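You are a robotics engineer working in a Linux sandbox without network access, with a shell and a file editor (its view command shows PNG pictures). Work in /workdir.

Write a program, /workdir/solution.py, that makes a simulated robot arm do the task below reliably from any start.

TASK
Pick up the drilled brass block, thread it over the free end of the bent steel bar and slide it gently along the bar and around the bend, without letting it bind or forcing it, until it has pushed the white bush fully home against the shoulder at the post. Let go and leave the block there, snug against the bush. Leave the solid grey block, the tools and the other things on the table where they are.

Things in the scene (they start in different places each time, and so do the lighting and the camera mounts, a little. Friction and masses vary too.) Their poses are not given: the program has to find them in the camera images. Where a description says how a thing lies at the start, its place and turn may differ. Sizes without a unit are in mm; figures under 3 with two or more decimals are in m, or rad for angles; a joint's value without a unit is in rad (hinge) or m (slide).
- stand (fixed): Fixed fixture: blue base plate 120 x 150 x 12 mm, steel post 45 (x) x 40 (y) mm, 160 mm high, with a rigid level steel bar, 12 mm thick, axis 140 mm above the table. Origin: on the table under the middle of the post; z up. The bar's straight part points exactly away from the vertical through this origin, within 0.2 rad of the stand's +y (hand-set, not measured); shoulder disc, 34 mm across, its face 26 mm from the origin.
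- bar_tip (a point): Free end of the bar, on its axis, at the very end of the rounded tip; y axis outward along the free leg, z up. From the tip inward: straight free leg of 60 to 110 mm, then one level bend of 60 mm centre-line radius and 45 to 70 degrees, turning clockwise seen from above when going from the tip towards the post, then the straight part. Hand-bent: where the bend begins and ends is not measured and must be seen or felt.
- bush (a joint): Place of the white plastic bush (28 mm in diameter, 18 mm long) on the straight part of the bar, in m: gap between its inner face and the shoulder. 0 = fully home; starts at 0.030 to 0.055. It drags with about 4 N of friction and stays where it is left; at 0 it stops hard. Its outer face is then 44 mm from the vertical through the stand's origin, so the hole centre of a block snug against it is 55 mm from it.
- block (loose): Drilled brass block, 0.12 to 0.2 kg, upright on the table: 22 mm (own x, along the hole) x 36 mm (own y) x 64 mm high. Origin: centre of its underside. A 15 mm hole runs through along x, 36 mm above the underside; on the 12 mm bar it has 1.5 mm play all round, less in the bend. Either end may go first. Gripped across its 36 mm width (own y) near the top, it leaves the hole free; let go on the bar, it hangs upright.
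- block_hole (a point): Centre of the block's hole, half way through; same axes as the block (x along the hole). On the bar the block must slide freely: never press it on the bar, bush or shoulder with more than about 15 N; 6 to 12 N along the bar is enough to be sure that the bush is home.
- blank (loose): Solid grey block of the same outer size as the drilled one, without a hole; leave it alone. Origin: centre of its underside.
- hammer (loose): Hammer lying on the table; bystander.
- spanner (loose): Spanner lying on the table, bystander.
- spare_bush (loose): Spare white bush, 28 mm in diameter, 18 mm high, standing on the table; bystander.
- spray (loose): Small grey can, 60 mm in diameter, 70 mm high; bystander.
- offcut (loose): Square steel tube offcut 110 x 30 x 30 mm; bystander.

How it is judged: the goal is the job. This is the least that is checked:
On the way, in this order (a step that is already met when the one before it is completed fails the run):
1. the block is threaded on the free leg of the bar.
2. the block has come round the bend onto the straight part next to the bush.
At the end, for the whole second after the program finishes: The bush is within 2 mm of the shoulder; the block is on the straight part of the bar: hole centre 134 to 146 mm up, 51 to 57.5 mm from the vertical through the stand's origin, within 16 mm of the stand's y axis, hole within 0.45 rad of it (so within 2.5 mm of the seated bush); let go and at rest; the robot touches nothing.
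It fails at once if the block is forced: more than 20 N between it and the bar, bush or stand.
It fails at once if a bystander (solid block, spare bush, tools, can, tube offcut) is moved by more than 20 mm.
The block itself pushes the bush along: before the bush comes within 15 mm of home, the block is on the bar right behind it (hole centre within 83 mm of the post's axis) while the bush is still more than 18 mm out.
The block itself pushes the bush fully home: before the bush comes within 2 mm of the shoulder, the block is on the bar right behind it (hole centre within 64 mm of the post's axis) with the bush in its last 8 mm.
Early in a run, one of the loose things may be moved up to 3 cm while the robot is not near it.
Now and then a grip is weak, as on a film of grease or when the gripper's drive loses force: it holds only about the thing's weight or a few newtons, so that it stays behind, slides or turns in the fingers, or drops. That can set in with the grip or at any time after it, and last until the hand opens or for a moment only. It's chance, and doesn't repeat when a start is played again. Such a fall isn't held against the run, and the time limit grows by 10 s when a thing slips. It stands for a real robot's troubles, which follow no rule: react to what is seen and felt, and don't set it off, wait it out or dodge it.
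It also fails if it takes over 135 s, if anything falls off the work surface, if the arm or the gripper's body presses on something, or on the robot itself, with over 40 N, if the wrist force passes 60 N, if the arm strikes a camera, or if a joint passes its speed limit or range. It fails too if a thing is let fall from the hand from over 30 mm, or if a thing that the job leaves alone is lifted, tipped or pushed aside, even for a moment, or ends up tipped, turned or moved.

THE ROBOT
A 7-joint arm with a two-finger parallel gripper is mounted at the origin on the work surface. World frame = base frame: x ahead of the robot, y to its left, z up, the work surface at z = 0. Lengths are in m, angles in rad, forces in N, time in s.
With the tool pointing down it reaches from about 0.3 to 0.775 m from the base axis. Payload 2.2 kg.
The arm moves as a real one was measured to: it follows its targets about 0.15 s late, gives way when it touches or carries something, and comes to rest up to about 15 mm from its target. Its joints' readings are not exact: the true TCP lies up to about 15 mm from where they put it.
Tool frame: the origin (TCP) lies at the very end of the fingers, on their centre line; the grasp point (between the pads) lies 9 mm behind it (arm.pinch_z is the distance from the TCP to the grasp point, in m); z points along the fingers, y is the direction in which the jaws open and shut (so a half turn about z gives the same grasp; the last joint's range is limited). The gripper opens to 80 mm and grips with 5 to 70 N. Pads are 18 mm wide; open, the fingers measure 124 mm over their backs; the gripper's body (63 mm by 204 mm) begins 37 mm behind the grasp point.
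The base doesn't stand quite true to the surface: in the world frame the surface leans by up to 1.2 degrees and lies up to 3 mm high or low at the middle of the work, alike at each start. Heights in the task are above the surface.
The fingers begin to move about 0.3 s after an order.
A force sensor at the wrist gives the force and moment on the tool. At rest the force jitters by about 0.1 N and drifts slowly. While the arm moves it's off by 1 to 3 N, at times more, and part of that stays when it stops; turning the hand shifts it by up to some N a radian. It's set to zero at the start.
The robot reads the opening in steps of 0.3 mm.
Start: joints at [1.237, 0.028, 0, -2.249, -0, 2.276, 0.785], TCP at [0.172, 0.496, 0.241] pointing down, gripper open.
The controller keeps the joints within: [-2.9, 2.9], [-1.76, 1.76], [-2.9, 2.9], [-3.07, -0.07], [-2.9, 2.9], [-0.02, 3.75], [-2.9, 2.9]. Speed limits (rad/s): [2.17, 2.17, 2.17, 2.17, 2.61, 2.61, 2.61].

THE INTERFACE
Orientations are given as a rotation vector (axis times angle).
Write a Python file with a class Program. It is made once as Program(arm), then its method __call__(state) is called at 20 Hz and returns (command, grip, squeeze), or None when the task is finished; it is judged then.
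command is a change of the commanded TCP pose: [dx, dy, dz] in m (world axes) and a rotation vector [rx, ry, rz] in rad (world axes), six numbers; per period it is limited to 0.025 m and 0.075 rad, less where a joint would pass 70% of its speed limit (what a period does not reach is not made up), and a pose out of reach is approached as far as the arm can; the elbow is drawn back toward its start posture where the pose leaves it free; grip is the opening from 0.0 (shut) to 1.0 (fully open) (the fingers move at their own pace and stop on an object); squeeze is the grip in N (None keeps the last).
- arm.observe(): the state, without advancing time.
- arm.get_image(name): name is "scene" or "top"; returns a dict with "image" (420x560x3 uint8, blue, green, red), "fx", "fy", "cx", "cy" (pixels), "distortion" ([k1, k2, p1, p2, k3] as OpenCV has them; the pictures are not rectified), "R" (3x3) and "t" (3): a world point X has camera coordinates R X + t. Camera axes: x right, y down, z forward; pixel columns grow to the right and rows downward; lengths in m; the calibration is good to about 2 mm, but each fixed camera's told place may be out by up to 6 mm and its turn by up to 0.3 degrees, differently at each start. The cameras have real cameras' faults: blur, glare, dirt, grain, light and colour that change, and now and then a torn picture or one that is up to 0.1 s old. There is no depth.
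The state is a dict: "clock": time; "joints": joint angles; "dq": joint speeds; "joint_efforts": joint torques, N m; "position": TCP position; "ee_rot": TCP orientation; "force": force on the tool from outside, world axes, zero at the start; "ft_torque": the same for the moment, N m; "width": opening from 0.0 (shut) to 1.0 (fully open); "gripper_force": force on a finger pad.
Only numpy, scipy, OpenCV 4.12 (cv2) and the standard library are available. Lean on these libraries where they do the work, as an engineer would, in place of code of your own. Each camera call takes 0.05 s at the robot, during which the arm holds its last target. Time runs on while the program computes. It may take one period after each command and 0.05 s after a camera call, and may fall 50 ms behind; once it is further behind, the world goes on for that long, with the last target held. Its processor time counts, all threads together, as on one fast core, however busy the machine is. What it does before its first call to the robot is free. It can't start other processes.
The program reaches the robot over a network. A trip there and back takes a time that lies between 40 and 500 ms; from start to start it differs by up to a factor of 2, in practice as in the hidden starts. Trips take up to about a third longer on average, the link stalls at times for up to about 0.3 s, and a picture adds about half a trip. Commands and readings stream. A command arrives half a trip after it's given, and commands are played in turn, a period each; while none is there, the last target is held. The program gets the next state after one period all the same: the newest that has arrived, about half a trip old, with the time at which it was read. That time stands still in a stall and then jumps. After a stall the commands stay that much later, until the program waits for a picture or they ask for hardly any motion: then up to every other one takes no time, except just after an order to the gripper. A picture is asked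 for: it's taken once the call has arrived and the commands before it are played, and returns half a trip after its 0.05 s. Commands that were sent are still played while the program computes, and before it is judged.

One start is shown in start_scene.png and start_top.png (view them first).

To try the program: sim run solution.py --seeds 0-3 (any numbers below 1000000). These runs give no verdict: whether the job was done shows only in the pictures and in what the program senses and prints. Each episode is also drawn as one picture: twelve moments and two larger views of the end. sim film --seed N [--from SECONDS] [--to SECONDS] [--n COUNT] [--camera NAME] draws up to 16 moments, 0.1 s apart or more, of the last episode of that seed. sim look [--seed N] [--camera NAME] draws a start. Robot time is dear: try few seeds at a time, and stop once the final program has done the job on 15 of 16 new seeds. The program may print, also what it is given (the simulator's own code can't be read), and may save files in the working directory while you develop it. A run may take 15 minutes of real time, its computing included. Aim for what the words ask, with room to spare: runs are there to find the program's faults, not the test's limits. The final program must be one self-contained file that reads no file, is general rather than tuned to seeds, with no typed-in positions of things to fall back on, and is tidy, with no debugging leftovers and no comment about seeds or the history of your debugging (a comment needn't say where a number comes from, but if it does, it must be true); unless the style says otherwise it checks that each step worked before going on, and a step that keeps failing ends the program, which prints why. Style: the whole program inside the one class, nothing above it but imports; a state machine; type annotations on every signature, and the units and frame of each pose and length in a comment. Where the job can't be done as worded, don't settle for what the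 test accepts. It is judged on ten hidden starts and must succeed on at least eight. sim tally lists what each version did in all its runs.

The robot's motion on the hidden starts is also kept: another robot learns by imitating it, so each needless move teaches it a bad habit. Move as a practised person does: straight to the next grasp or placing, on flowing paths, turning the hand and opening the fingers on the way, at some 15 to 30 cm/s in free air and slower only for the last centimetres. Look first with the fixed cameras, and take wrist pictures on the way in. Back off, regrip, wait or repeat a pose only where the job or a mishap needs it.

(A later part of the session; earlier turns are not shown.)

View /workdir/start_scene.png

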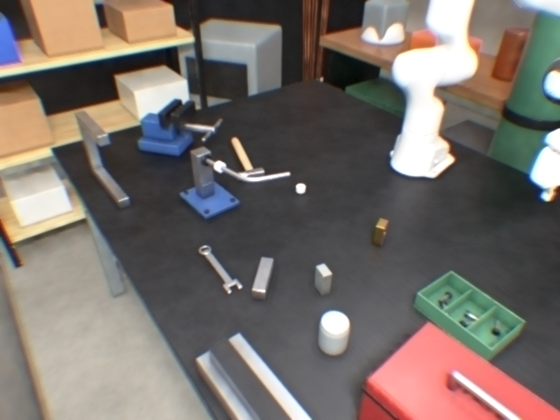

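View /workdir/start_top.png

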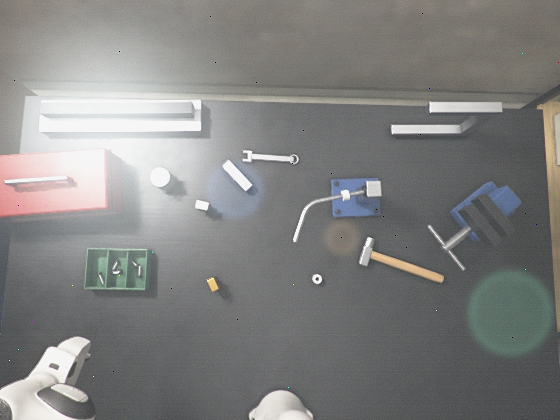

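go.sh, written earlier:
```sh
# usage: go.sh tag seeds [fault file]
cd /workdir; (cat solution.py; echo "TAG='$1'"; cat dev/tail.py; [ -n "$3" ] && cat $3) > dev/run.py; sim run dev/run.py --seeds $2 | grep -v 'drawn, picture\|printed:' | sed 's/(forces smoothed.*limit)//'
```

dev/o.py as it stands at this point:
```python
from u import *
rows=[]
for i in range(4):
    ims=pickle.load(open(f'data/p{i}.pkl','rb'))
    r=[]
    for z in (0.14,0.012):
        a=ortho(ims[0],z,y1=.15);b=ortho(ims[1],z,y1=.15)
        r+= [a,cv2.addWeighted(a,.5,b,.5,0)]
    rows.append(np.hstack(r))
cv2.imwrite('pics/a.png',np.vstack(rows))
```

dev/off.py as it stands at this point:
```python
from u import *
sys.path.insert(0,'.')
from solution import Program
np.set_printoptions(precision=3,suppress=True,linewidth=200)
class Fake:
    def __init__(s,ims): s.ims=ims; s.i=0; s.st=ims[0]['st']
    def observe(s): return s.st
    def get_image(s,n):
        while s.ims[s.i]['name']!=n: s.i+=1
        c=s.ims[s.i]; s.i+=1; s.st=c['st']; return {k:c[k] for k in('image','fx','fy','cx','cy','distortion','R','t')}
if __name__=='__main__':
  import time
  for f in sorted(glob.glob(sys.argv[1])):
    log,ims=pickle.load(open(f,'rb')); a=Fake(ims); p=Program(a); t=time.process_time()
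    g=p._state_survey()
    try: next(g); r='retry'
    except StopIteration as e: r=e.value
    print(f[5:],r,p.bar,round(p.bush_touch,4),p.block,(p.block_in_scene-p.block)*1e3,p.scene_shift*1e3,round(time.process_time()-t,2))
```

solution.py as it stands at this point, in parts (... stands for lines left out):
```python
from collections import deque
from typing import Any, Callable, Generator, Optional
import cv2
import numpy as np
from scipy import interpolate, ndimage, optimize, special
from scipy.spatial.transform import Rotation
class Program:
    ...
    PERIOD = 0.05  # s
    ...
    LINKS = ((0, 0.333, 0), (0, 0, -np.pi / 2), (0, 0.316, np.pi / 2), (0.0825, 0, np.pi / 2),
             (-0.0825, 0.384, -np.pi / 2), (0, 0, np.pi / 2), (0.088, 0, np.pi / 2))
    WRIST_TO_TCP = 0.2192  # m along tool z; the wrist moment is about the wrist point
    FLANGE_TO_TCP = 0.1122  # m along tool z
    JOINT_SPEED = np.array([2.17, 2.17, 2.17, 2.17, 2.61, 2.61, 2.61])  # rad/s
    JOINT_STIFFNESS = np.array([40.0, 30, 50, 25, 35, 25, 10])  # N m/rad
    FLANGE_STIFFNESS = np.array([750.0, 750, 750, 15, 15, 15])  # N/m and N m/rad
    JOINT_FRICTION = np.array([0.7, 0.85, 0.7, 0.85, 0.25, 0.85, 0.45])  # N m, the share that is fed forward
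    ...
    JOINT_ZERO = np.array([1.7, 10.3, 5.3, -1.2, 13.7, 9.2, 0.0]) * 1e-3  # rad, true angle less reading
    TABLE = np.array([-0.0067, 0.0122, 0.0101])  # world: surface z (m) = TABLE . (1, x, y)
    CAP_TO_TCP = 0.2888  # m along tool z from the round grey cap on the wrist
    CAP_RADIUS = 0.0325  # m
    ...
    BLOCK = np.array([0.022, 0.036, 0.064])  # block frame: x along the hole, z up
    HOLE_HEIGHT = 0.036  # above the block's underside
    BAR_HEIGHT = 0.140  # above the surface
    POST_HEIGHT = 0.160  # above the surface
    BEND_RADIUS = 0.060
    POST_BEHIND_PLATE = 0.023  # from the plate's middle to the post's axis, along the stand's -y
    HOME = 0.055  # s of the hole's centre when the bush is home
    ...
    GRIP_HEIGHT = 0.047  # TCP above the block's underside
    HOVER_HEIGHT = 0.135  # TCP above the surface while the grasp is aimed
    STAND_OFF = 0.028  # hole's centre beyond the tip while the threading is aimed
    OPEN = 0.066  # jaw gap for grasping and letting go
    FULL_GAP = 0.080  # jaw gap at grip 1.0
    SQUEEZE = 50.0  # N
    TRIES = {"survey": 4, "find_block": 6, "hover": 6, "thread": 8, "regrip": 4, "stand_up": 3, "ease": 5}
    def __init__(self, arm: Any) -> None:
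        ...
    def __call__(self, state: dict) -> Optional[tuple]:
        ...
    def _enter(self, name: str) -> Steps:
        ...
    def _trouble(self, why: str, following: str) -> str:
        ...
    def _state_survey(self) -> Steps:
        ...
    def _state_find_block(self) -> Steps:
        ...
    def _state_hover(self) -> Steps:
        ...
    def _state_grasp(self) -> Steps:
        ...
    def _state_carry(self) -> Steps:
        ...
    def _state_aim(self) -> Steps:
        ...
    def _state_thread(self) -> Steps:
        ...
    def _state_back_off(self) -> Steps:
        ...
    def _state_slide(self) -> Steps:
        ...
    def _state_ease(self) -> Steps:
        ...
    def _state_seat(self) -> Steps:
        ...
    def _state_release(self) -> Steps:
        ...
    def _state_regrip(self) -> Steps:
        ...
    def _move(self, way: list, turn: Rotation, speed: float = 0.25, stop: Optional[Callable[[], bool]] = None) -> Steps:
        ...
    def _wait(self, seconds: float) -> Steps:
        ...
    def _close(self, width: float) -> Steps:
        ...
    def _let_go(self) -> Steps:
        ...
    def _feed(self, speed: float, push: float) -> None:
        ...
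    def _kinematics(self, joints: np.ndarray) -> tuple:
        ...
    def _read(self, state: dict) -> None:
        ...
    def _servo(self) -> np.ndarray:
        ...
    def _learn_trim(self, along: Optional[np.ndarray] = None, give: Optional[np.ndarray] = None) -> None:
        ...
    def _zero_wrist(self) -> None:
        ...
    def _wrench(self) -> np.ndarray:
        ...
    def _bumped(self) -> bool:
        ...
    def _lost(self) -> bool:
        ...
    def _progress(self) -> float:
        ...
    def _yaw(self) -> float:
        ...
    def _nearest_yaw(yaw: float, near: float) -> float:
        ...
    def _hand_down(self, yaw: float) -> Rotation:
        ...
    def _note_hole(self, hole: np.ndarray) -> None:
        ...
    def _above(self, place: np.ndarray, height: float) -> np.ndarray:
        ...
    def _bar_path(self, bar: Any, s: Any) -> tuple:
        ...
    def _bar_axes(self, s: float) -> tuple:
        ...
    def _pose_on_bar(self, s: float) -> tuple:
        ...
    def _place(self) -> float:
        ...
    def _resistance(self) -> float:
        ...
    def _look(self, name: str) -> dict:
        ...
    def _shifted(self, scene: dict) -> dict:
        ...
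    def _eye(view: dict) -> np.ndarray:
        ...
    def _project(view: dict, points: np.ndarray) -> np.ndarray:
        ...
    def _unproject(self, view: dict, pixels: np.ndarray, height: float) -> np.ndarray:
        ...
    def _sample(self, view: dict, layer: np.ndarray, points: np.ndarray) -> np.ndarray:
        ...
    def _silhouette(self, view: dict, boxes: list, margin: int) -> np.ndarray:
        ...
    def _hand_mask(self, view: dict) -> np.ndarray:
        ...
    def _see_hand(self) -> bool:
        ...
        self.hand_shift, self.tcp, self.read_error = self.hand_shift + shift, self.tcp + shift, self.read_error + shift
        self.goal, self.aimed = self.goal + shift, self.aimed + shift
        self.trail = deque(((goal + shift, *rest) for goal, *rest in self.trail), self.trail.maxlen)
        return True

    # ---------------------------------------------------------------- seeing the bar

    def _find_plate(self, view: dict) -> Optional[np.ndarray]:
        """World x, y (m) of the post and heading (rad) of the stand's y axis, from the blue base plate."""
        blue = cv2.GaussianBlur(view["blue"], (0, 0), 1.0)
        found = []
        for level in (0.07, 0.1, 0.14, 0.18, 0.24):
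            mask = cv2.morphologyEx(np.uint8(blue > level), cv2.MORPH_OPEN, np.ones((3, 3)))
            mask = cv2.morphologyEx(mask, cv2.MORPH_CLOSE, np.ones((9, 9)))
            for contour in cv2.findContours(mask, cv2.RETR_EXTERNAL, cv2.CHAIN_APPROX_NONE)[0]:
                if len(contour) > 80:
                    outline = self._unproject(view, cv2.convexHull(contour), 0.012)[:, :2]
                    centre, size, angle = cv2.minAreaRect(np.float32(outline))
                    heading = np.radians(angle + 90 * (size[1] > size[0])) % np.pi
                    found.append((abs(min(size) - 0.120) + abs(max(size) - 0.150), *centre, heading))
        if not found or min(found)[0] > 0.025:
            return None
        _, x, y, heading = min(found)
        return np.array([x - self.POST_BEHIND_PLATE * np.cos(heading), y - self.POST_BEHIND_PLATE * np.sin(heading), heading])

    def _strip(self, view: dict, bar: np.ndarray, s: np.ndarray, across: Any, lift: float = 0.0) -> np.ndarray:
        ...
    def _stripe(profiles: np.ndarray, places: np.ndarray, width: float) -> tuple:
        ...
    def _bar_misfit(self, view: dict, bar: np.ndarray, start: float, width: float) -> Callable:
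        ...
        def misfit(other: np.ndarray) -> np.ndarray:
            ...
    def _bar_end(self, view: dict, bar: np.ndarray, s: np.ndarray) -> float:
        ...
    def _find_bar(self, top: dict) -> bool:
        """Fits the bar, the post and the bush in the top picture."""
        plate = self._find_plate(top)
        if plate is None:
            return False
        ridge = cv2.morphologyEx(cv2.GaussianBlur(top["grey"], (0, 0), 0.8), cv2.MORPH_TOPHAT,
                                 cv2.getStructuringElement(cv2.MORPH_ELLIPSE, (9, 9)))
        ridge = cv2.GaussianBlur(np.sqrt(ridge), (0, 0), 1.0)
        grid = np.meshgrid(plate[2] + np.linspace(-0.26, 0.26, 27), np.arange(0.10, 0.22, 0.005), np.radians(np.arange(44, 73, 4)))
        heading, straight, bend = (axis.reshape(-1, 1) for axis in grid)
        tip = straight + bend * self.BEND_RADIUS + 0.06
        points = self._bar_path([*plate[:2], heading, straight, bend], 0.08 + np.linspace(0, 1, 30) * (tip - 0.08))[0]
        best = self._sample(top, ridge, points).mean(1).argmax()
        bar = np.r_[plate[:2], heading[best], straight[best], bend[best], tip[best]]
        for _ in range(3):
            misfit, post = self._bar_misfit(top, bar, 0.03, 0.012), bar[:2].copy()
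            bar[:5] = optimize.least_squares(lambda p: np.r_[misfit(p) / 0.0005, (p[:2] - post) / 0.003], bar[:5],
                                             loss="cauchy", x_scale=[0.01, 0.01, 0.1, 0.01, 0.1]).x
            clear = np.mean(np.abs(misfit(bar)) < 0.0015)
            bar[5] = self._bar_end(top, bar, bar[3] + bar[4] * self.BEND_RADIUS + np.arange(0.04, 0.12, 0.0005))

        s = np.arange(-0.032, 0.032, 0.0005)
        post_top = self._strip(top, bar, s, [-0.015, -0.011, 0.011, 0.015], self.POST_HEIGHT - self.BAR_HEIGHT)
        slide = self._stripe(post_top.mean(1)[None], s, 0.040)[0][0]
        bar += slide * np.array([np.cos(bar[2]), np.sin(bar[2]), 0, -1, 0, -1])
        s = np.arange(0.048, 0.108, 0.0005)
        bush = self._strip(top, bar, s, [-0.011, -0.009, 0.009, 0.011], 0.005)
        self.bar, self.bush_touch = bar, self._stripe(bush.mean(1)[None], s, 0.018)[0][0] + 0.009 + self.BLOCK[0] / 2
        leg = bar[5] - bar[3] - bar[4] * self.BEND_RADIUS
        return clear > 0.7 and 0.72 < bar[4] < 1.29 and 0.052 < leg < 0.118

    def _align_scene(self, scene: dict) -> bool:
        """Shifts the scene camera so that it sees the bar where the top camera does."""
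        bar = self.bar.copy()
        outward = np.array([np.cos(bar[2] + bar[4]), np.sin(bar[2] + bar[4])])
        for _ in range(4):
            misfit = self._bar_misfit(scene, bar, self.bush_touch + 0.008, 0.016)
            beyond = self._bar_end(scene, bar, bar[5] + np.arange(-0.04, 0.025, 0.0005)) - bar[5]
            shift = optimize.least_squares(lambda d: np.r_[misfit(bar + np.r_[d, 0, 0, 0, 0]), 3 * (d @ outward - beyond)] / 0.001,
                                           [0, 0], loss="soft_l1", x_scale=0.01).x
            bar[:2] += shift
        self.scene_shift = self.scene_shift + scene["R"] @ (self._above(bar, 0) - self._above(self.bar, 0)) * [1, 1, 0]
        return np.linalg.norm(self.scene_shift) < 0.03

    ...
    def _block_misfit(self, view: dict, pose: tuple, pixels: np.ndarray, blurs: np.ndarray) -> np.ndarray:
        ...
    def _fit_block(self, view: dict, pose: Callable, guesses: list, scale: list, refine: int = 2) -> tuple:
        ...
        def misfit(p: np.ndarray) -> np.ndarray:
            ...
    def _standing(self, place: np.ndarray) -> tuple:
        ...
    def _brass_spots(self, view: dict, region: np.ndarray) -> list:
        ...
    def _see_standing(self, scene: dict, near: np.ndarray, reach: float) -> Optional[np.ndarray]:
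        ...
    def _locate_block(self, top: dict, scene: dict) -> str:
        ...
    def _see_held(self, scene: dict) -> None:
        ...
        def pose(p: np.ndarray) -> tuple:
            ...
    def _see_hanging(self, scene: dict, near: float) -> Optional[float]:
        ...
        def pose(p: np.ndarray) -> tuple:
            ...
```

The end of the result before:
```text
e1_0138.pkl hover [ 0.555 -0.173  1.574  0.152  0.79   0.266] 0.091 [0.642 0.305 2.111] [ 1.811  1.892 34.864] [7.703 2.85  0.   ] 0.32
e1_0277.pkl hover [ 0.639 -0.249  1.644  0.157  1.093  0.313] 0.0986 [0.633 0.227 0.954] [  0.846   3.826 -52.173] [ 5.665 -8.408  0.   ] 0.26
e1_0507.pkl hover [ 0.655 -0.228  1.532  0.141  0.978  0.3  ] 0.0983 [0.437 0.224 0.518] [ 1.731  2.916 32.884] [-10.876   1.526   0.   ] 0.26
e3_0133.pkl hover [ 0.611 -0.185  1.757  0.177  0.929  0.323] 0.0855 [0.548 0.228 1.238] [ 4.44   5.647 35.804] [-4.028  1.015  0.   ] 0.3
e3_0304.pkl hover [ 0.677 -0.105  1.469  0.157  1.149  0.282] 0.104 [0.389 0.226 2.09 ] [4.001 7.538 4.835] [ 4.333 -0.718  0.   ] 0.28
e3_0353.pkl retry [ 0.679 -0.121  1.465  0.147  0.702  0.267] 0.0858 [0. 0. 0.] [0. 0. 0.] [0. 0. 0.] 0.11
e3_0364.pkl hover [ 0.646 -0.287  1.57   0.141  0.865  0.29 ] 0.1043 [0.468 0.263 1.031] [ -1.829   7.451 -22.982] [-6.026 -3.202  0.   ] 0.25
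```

```bash
cd /workdir; cat > dev/vb.py <<'E'
from off import *
T=[]
for f in sum([sorted(glob.glob(a)) for a in sys.argv[1:]],[]):
    log,ims=pickle.load(open(f,'rb')); a=Fake(ims); p=Program(a); top,sc=p._look('top'),p._look('scene')
    ok=p._find_bar(top); ok2=p._align_scene(sc); sc=p._shifted(sc); col=[]
    P=p._bar_path(p.bar,np.r_[np.linspace(0,p.bar[5],25),p.bush_touch-.011])[0]; P[0,2]+=.02
    for c in(top,sc):
        u=proj(c,P); m=(u.max(0)+u.min(0))/2; S=3.4
        im=cv2.warpAffine(c['image'],np.array([[S,0,240-S*m[0]],[0,S,130-S*m[1]]]),(480,260),flags=cv2.INTER_CUBIC)
        for q in u: cv2.circle(im,tuple(np.int32(np.round(((q-m)*S+[240,130])*16))),16,(0,0,255),-1,cv2.LINE_AA,4)
        col.append(im)
    cv2.putText(col[0],f'{f[5:-4]} {ok} {ok2}',(2,14),0,.5,(0,255,0)); T.append(np.vstack(col))
while len(T)%4: T.append(T[0]*0)
cv2.imwrite('pics/a.png',np.vstack([np.hstack(T[i:i+4]) for i in range(0,len(T),4)]))
E
python3 dev/vb.py 'data/e[13]*'
```

View /workdir/pics/a.png

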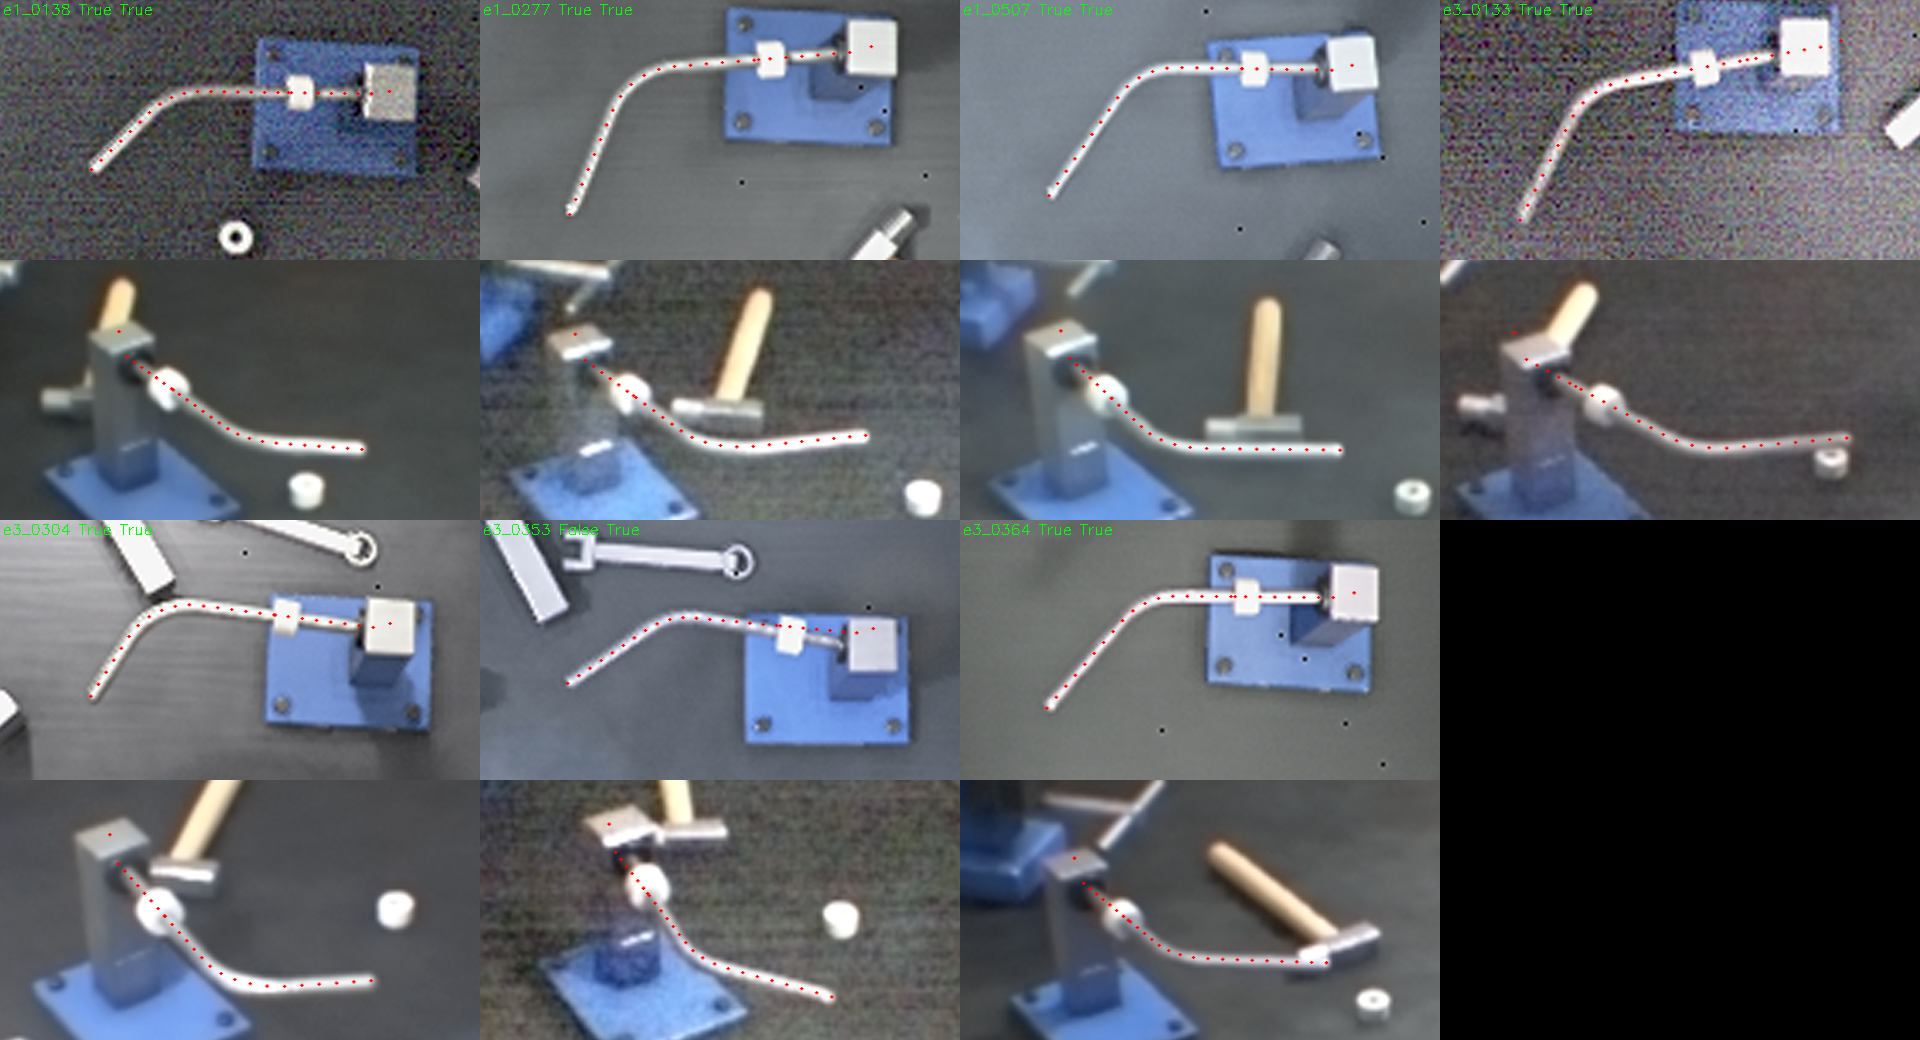

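```bash
cd /workdir; cat > dev/ed.py <<'E'
import re
class Ed:
    def __init__(s): s.t=open('/workdir/solution.py').read()
    def rep(s,a,b):
        assert s.t.count(a)==1,(s.t.count(a),a); s.t=s.t.replace(a,b)
    def fn(s,name,new):
        m=re.search(r'(    @staticmethod\n)?    def '+name+r'\(.*?(?=\n\n    (def |@static|# ---)|\n*\Z)',s.t,re.S); assert m,name
        s.t=s.t[:m.start()]+new.strip('\n')+s.t[m.end():]
    def save(s): open('/workdir/solution.py','w').write(s.t.replace('\n\n\n\n    ','\n\n    '))
E
cat > /tmp/e.py <<'E'
import sys; sys.path.insert(0,'dev')
from ed import Ed
e=Ed()
e.fn('_see_hand','''
    def _find_outline(self, view: dict, layer: np.ndarray, centre: np.ndarray, rim: np.ndarray, outward: np.ndarray,
                      span: float) -> tuple:
        """Moves a level outline by up to `span` (m) to where `layer` is highest inside it against outside.

        `rim` holds its points about `centre` (world, m), `outward` their normals. Gives the new centre and the contrasts.
        """
        layer = cv2.GaussianBlur(layer, (0, 0), 0.7)
        for reach, step, gap in ((span, 0.002, 0.003), (0.002, 0.00025, 0.0015)):
            offsets = np.arange(-reach, reach + step / 2, step)
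            centres = centre + np.stack(np.meshgrid(offsets, offsets, [0]), -1).reshape(-1, 1, 3)
            contrast = self._sample(view, layer, centres + rim - gap * outward) - self._sample(view, layer, centres + rim + gap * outward)
            best = (np.sign(contrast) * np.sqrt(np.abs(contrast))).mean(1).argmax()
            centre = centres[best, 0]
        return centre, contrast[best]

    def _see_hand(self) -> bool:
        """Finds the cap on the wrist from above and corrects the hand's position by it."""
        view = self._look("top")
        angles = np.linspace(0, 2 * np.pi, 48, endpoint=False)
        ring = self.turn.apply(np.c_[np.cos(angles), np.sin(angles), 0 * angles])
        expected = self.tcp + self.turn.apply([0, 0, -self.CAP_TO_TCP])  # world, m
        centre, contrast = self._find_outline(view, -view["grey"], expected, self.CAP_RADIUS * ring, ring, 0.022)
        if np.mean(contrast > 0.2 * max(np.median(contrast), 8)) < 0.8:
            return False
        shift = centre - expected
        self.hand_shift, self.tcp, self.read_error = self.hand_shift + shift, self.tcp + shift, self.read_error + shift
        self.goal, self.aimed = self.goal + shift, self.aimed + shift
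        self.trail = deque(((goal + shift, *rest) for goal, *rest in self.trail), self.trail.maxlen)
        return True
''')
e.fn('_find_plate','''
    def _rectangle(self, size: list, heading: float) -> tuple:
        """Rim points (world, m, about its middle) and normals of a level rectangle with size[0] (m) along `heading` (rad)."""
        outward = np.repeat([[1, 0, 0], [0, 1, 0], [-1, 0, 0], [0, -1, 0]], 10, axis=0)
        rim = (outward + np.tile(np.linspace(-0.85, 0.85, 10), 4)[:, None] * outward[:, [1, 0, 2]]) * [*size, 0] / 2
        turn = self.level * Rotation.from_euler("z", heading)
        return turn.apply(rim), turn.apply(outward)

    def _find_post(self, top: dict) -> Optional[np.ndarray]:
        """World x, y (m) of the post and heading (rad) of the stand's y axis, from the blue plate and the post's top."""
        blue = cv2.GaussianBlur(top["blue"], (0, 0), 1.0)
        patches = []
        for level in (0.05, 0.08, 0.12, 0.17, 0.23):
            mask = cv2.morphologyEx(np.uint8(blue > level), cv2.MORPH_OPEN, np.ones((3, 3)))
            mask = cv2.morphologyEx(mask, cv2.MORPH_CLOSE, np.ones((11, 11)))
            for contour in cv2.findContours(mask, cv2.RETR_EXTERNAL, cv2.CHAIN_APPROX_NONE)[0]:
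                if len(contour) > 80:
                    outline = self._unproject(top, cv2.convexHull(contour), 0.012)[:, :2]
                    centre, size, angle = cv2.minAreaRect(np.float32(outline))
                    heading = np.radians(angle + 90 * (size[1] > size[0])) % np.pi
                    if np.hypot(*centre) < 0.82:
                        patches.append((abs(min(size) - 0.120) + abs(max(size) - 0.150), *centre, heading))
        if not patches:
            return None
        plates = []
        for _, x, y, rough in sorted(patches)[:2]:
            for heading in rough + np.array([-0.05, 0, 0.05]):
                centre, contrast = self._find_outline(top, top["blue"], self._above([x, y], 0.012),
                                                      *self._rectangle([0.150, 0.120], heading), 0.02)
                plates.append((np.sqrt(contrast.clip(0)).mean(), *centre[:2], heading))
        _, x, y, heading = max(plates)
        post = [x - self.POST_BEHIND_PLATE * np.cos(heading), y - self.POST_BEHIND_PLATE * np.sin(heading)]
        centre, _ = self._find_outline(top, top["grey"], self._above(post, self.POST_HEIGHT),
                                       *self._rectangle([0.040, 0.045], heading), 0.006)
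        self.dbg = (centre[:2] - post) * 1e3
        return np.r_[centre[:2], heading]
''')
e.rep('''        plate = self._find_plate(top)
        if plate is None:''','''        post = self._find_post(top)
        if post is None:''')
e.rep('np.meshgrid(plate[2]','np.meshgrid(post[2]'); e.rep('[*plate[:2], heading','[*post[:2], heading'); e.rep('np.r_[plate[:2], heading[best]','np.r_[post[:2], heading[best]')
e.rep('misfit, post = self._bar_misfit(top, bar, 0.03, 0.012), bar[:2].copy()','misfit = self._bar_misfit(top, bar, 0.03, 0.012)')
e.rep('''np.r_[misfit(p) / 0.0005, (p[:2] - post) / 0.003], bar[:5],
                                             loss="cauchy", x_scale=[0.01, 0.01, 0.1, 0.01, 0.1]).x''','''np.r_[np.arcsinh(misfit(p) / 0.0004), (p[:2] - post[:2]) / 0.0005],
                                             bar[:5], loss="soft_l1", x_scale=[0.01, 0.01, 0.1, 0.01, 0.1]).x''')
i=e.t.index('        s = np.arange(-0.032, 0.032'); j=e.t.index('        s = np.arange(0.048, 0.108'); e.t=e.t[:i].rstrip('\n')+'\n'+e.t[j:]
e.rep('3 * (d @ outward - beyond)','d @ outward - beyond')
e.save()
E
python3 /tmp/e.py; sed -i 's/p.scene_shift\*1e3,/p.scene_shift*1e3,getattr(p,"dbg",""),/' dev/off.py; OMP_NUM_THREADS=1 python3 dev/off.py 'data/e[13]*'; sh dev/go.sh a 0-3
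```

```text
e1_0138.pkl hover [ 0.555 -0.173  1.57   0.152  0.793  0.266] 0.0912 [0.642 0.305 2.111] [ 1.697  2.1   36.844] [7.492 2.789 0.   ] [-1.25  5.75] 0.31
e1_0277.pkl hover [ 0.639 -0.249  1.639  0.157  1.101  0.313] 0.0988 [0.633 0.227 0.954] [  0.745   3.967 -52.531] [ 5.501 -8.45   0.   ] [-1.25  1.5 ] 0.25
e1_0507.pkl hover [ 0.656 -0.228  1.537  0.142  0.974  0.3  ] 0.0989 [0.437 0.224 0.518] [ 1.514  3.147 32.952] [-11.195   1.486   0.   ] [-1.25 -0.5 ] 0.27
e3_0133.pkl hover [ 0.605 -0.156  1.755  0.148  0.934  0.294] 0.1012 [0.548 0.228 1.238] [ 3.763  6.241 35.776] [-4.934  0.945  0.   ] [-2.5   2.75] 0.29
e3_0304.pkl hover [ 0.677 -0.105  1.467  0.157  1.15   0.283] 0.1044 [0.389 0.226 2.09 ] [3.911 7.643 4.835] [ 4.192 -0.738  0.   ] [-1.25  1.25] 0.29
e3_0353.pkl hover [ 0.669 -0.121  1.388  0.143  0.783  0.268] 0.0854 [0.454 0.229 1.074] [   1.822    4.056 -151.764] [-6.033 -3.661  0.   ] [-2.  2.] 0.3
e3_0364.pkl hover [ 0.646 -0.288  1.57   0.142  0.865  0.291] 0.1049 [0.468 0.263 1.031] [ -2.067   7.771 -22.869] [-6.445 -3.276  0.   ] [-2.   1.5] 0.31
seed 0: ran (33.02 s, 0.38 s of it while the program computed)
  peaks : {'wrist_N': 10.48, 'joint_speed': 0.38}
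      [0.8] hover bar [0.639, -0.249, 1.639, 0.157, 1.101, 0.313] bush 98.8 blk [0.633, 0.227, 0.954] dsc [0.7, 4.0, -52.5] delay 10
      [4.8] grasp hand [5.2, 0.5, 0.0] blk [0.633, 0.227, 0.954]
      [7.1] carry hole [-2.0, -0.0, 11.9] err [2.4, 0.6, 0.9]
      [9.1] aim 
      [10.3] thread hand [4.0, 1.8, 0.0] slip [-2.4, 2.4, -16.8] 0.07
      [13.6] slide felt [0.2, 0.5, 0.1] 0.0 place 311.0 res -0.2
      [22.7] seat felt [0.5, 0.7, 0.2] 0.0 place 105.3 res 0.3
      [28.9] release felt [0.8, 0.7, 0.5] -0.0 place 53.0 res 9.6
     31.5 s: the bush is home and the block hangs against it.
      [31.5] done hang [43.2] 0.16
      key 27748
seed 1: ran (31.05 s, 0.42 s of it while the program computed)
  peaks : {'wrist_N': 9.57, 'joint_speed': 0.33}
      [0.7] hover bar [0.656, -0.228, 1.537, 0.142, 0.974, 0.3] bush 98.9 blk [0.437, 0.224, 0.518] dsc [1.5, 3.1, 33.0] delay 8
      [3.8] grasp hand [-3.8, 6.8, 0.0] blk [0.437, 0.224, 0.518]
      [6.1] carry hole [-3.0, 0.0, 10.2] err [2.2, 1.7, -0.8]
      [7.8] aim 
      [8.8] thread hand [-4.2, 7.3, 0.0] slip [-5.0, 8.9, 44.6] 0.11
      [12.1] slide felt [0.0, 0.0, 0.0] 0.0 place 297.8 res -0.1
      [20.8] seat felt [1.4, -0.1, -0.3] 0.0 place 106.5 res 0.6
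      [27.5] release felt [2.5, -0.1, -0.4] -3.2 place 50.8 res 9.0
     29.5 s: the bush is home and the block hangs against it.
      [29.5] done hang [45.4] 0.18
      key 50784
seed 2: ran (30.51 s, 0.47 s of it while the program computed)
  peaks : {'wrist_N': 10.03, 'joint_speed': 0.46}
      [0.8] hover bar [0.555, -0.173, 1.57, 0.152, 0.793, 0.266] bush 91.2 blk [0.642, 0.305, 2.111] dsc [1.7, 2.1, 36.8] delay 9
      [4.6] grasp hand [6.2, 1.3, 0.0] blk [0.658, 0.315, 2.103]
      [6.9] carry hole [1.0, -0.0, 9.2] err [1.1, -0.4, -1.8]
      [9.0] aim 
      [10.1] thread hand [5.0, 0.8, 0.0] slip [1.8, 3.0, -46.5] 0.01
      [13.4] slide felt [0.0, 0.0, 0.0] 0.0 place 263.8 res 0.1
      [21.0] seat felt [0.0, 0.0, 0.0] 0.0 place 99.0 res 0.3
      [26.7] release felt [0.0, 0.0, 0.2] -4.4 place 53.8 res 9.0
     29.0 s: the bush is home and the block hangs against it.
      [29.0] done hang [45.9] 0.10
      key 13841
seed 3: ran (32.99 s, 0.42 s of it while the program computed)
  peaks : {'wrist_N': 10.11, 'joint_speed': 0.47}
      [1.2] hover bar [0.692, -0.186, 1.422, 0.144, 0.846, 0.276] bush 102.6 blk [0.687, 0.198, 1.873] dsc [5.3, 4.4, 31.5] delay 13
      [5.8] grasp hand [1.5, -2.7, 0.0] blk [0.708, 0.19, 1.869]
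      [8.5] carry hole [1.0, -0.0, 9.9] err [1.1, -0.7, -1.1]
      [9.9] aim 
      [11.7] thread hand [1.0, -2.7, 0.0] slip [2.0, 2.7, -77.8] 0.01
      [15.2] slide felt [0.0, 0.0, 0.0] 0.0 place 273.8 res -0.2
      [22.8] seat felt [0.0, 0.0, 0.0] 0.0 place 109.5 res 0.2
      [28.9] release felt [1.2, -0.2, -0.6] -7.7 place 54.3 res 8.8
     31.4 s: the bush is home and the block hangs against it.
      [31.4] done hang [38.8] 0.12
      key 36110
4 run
```

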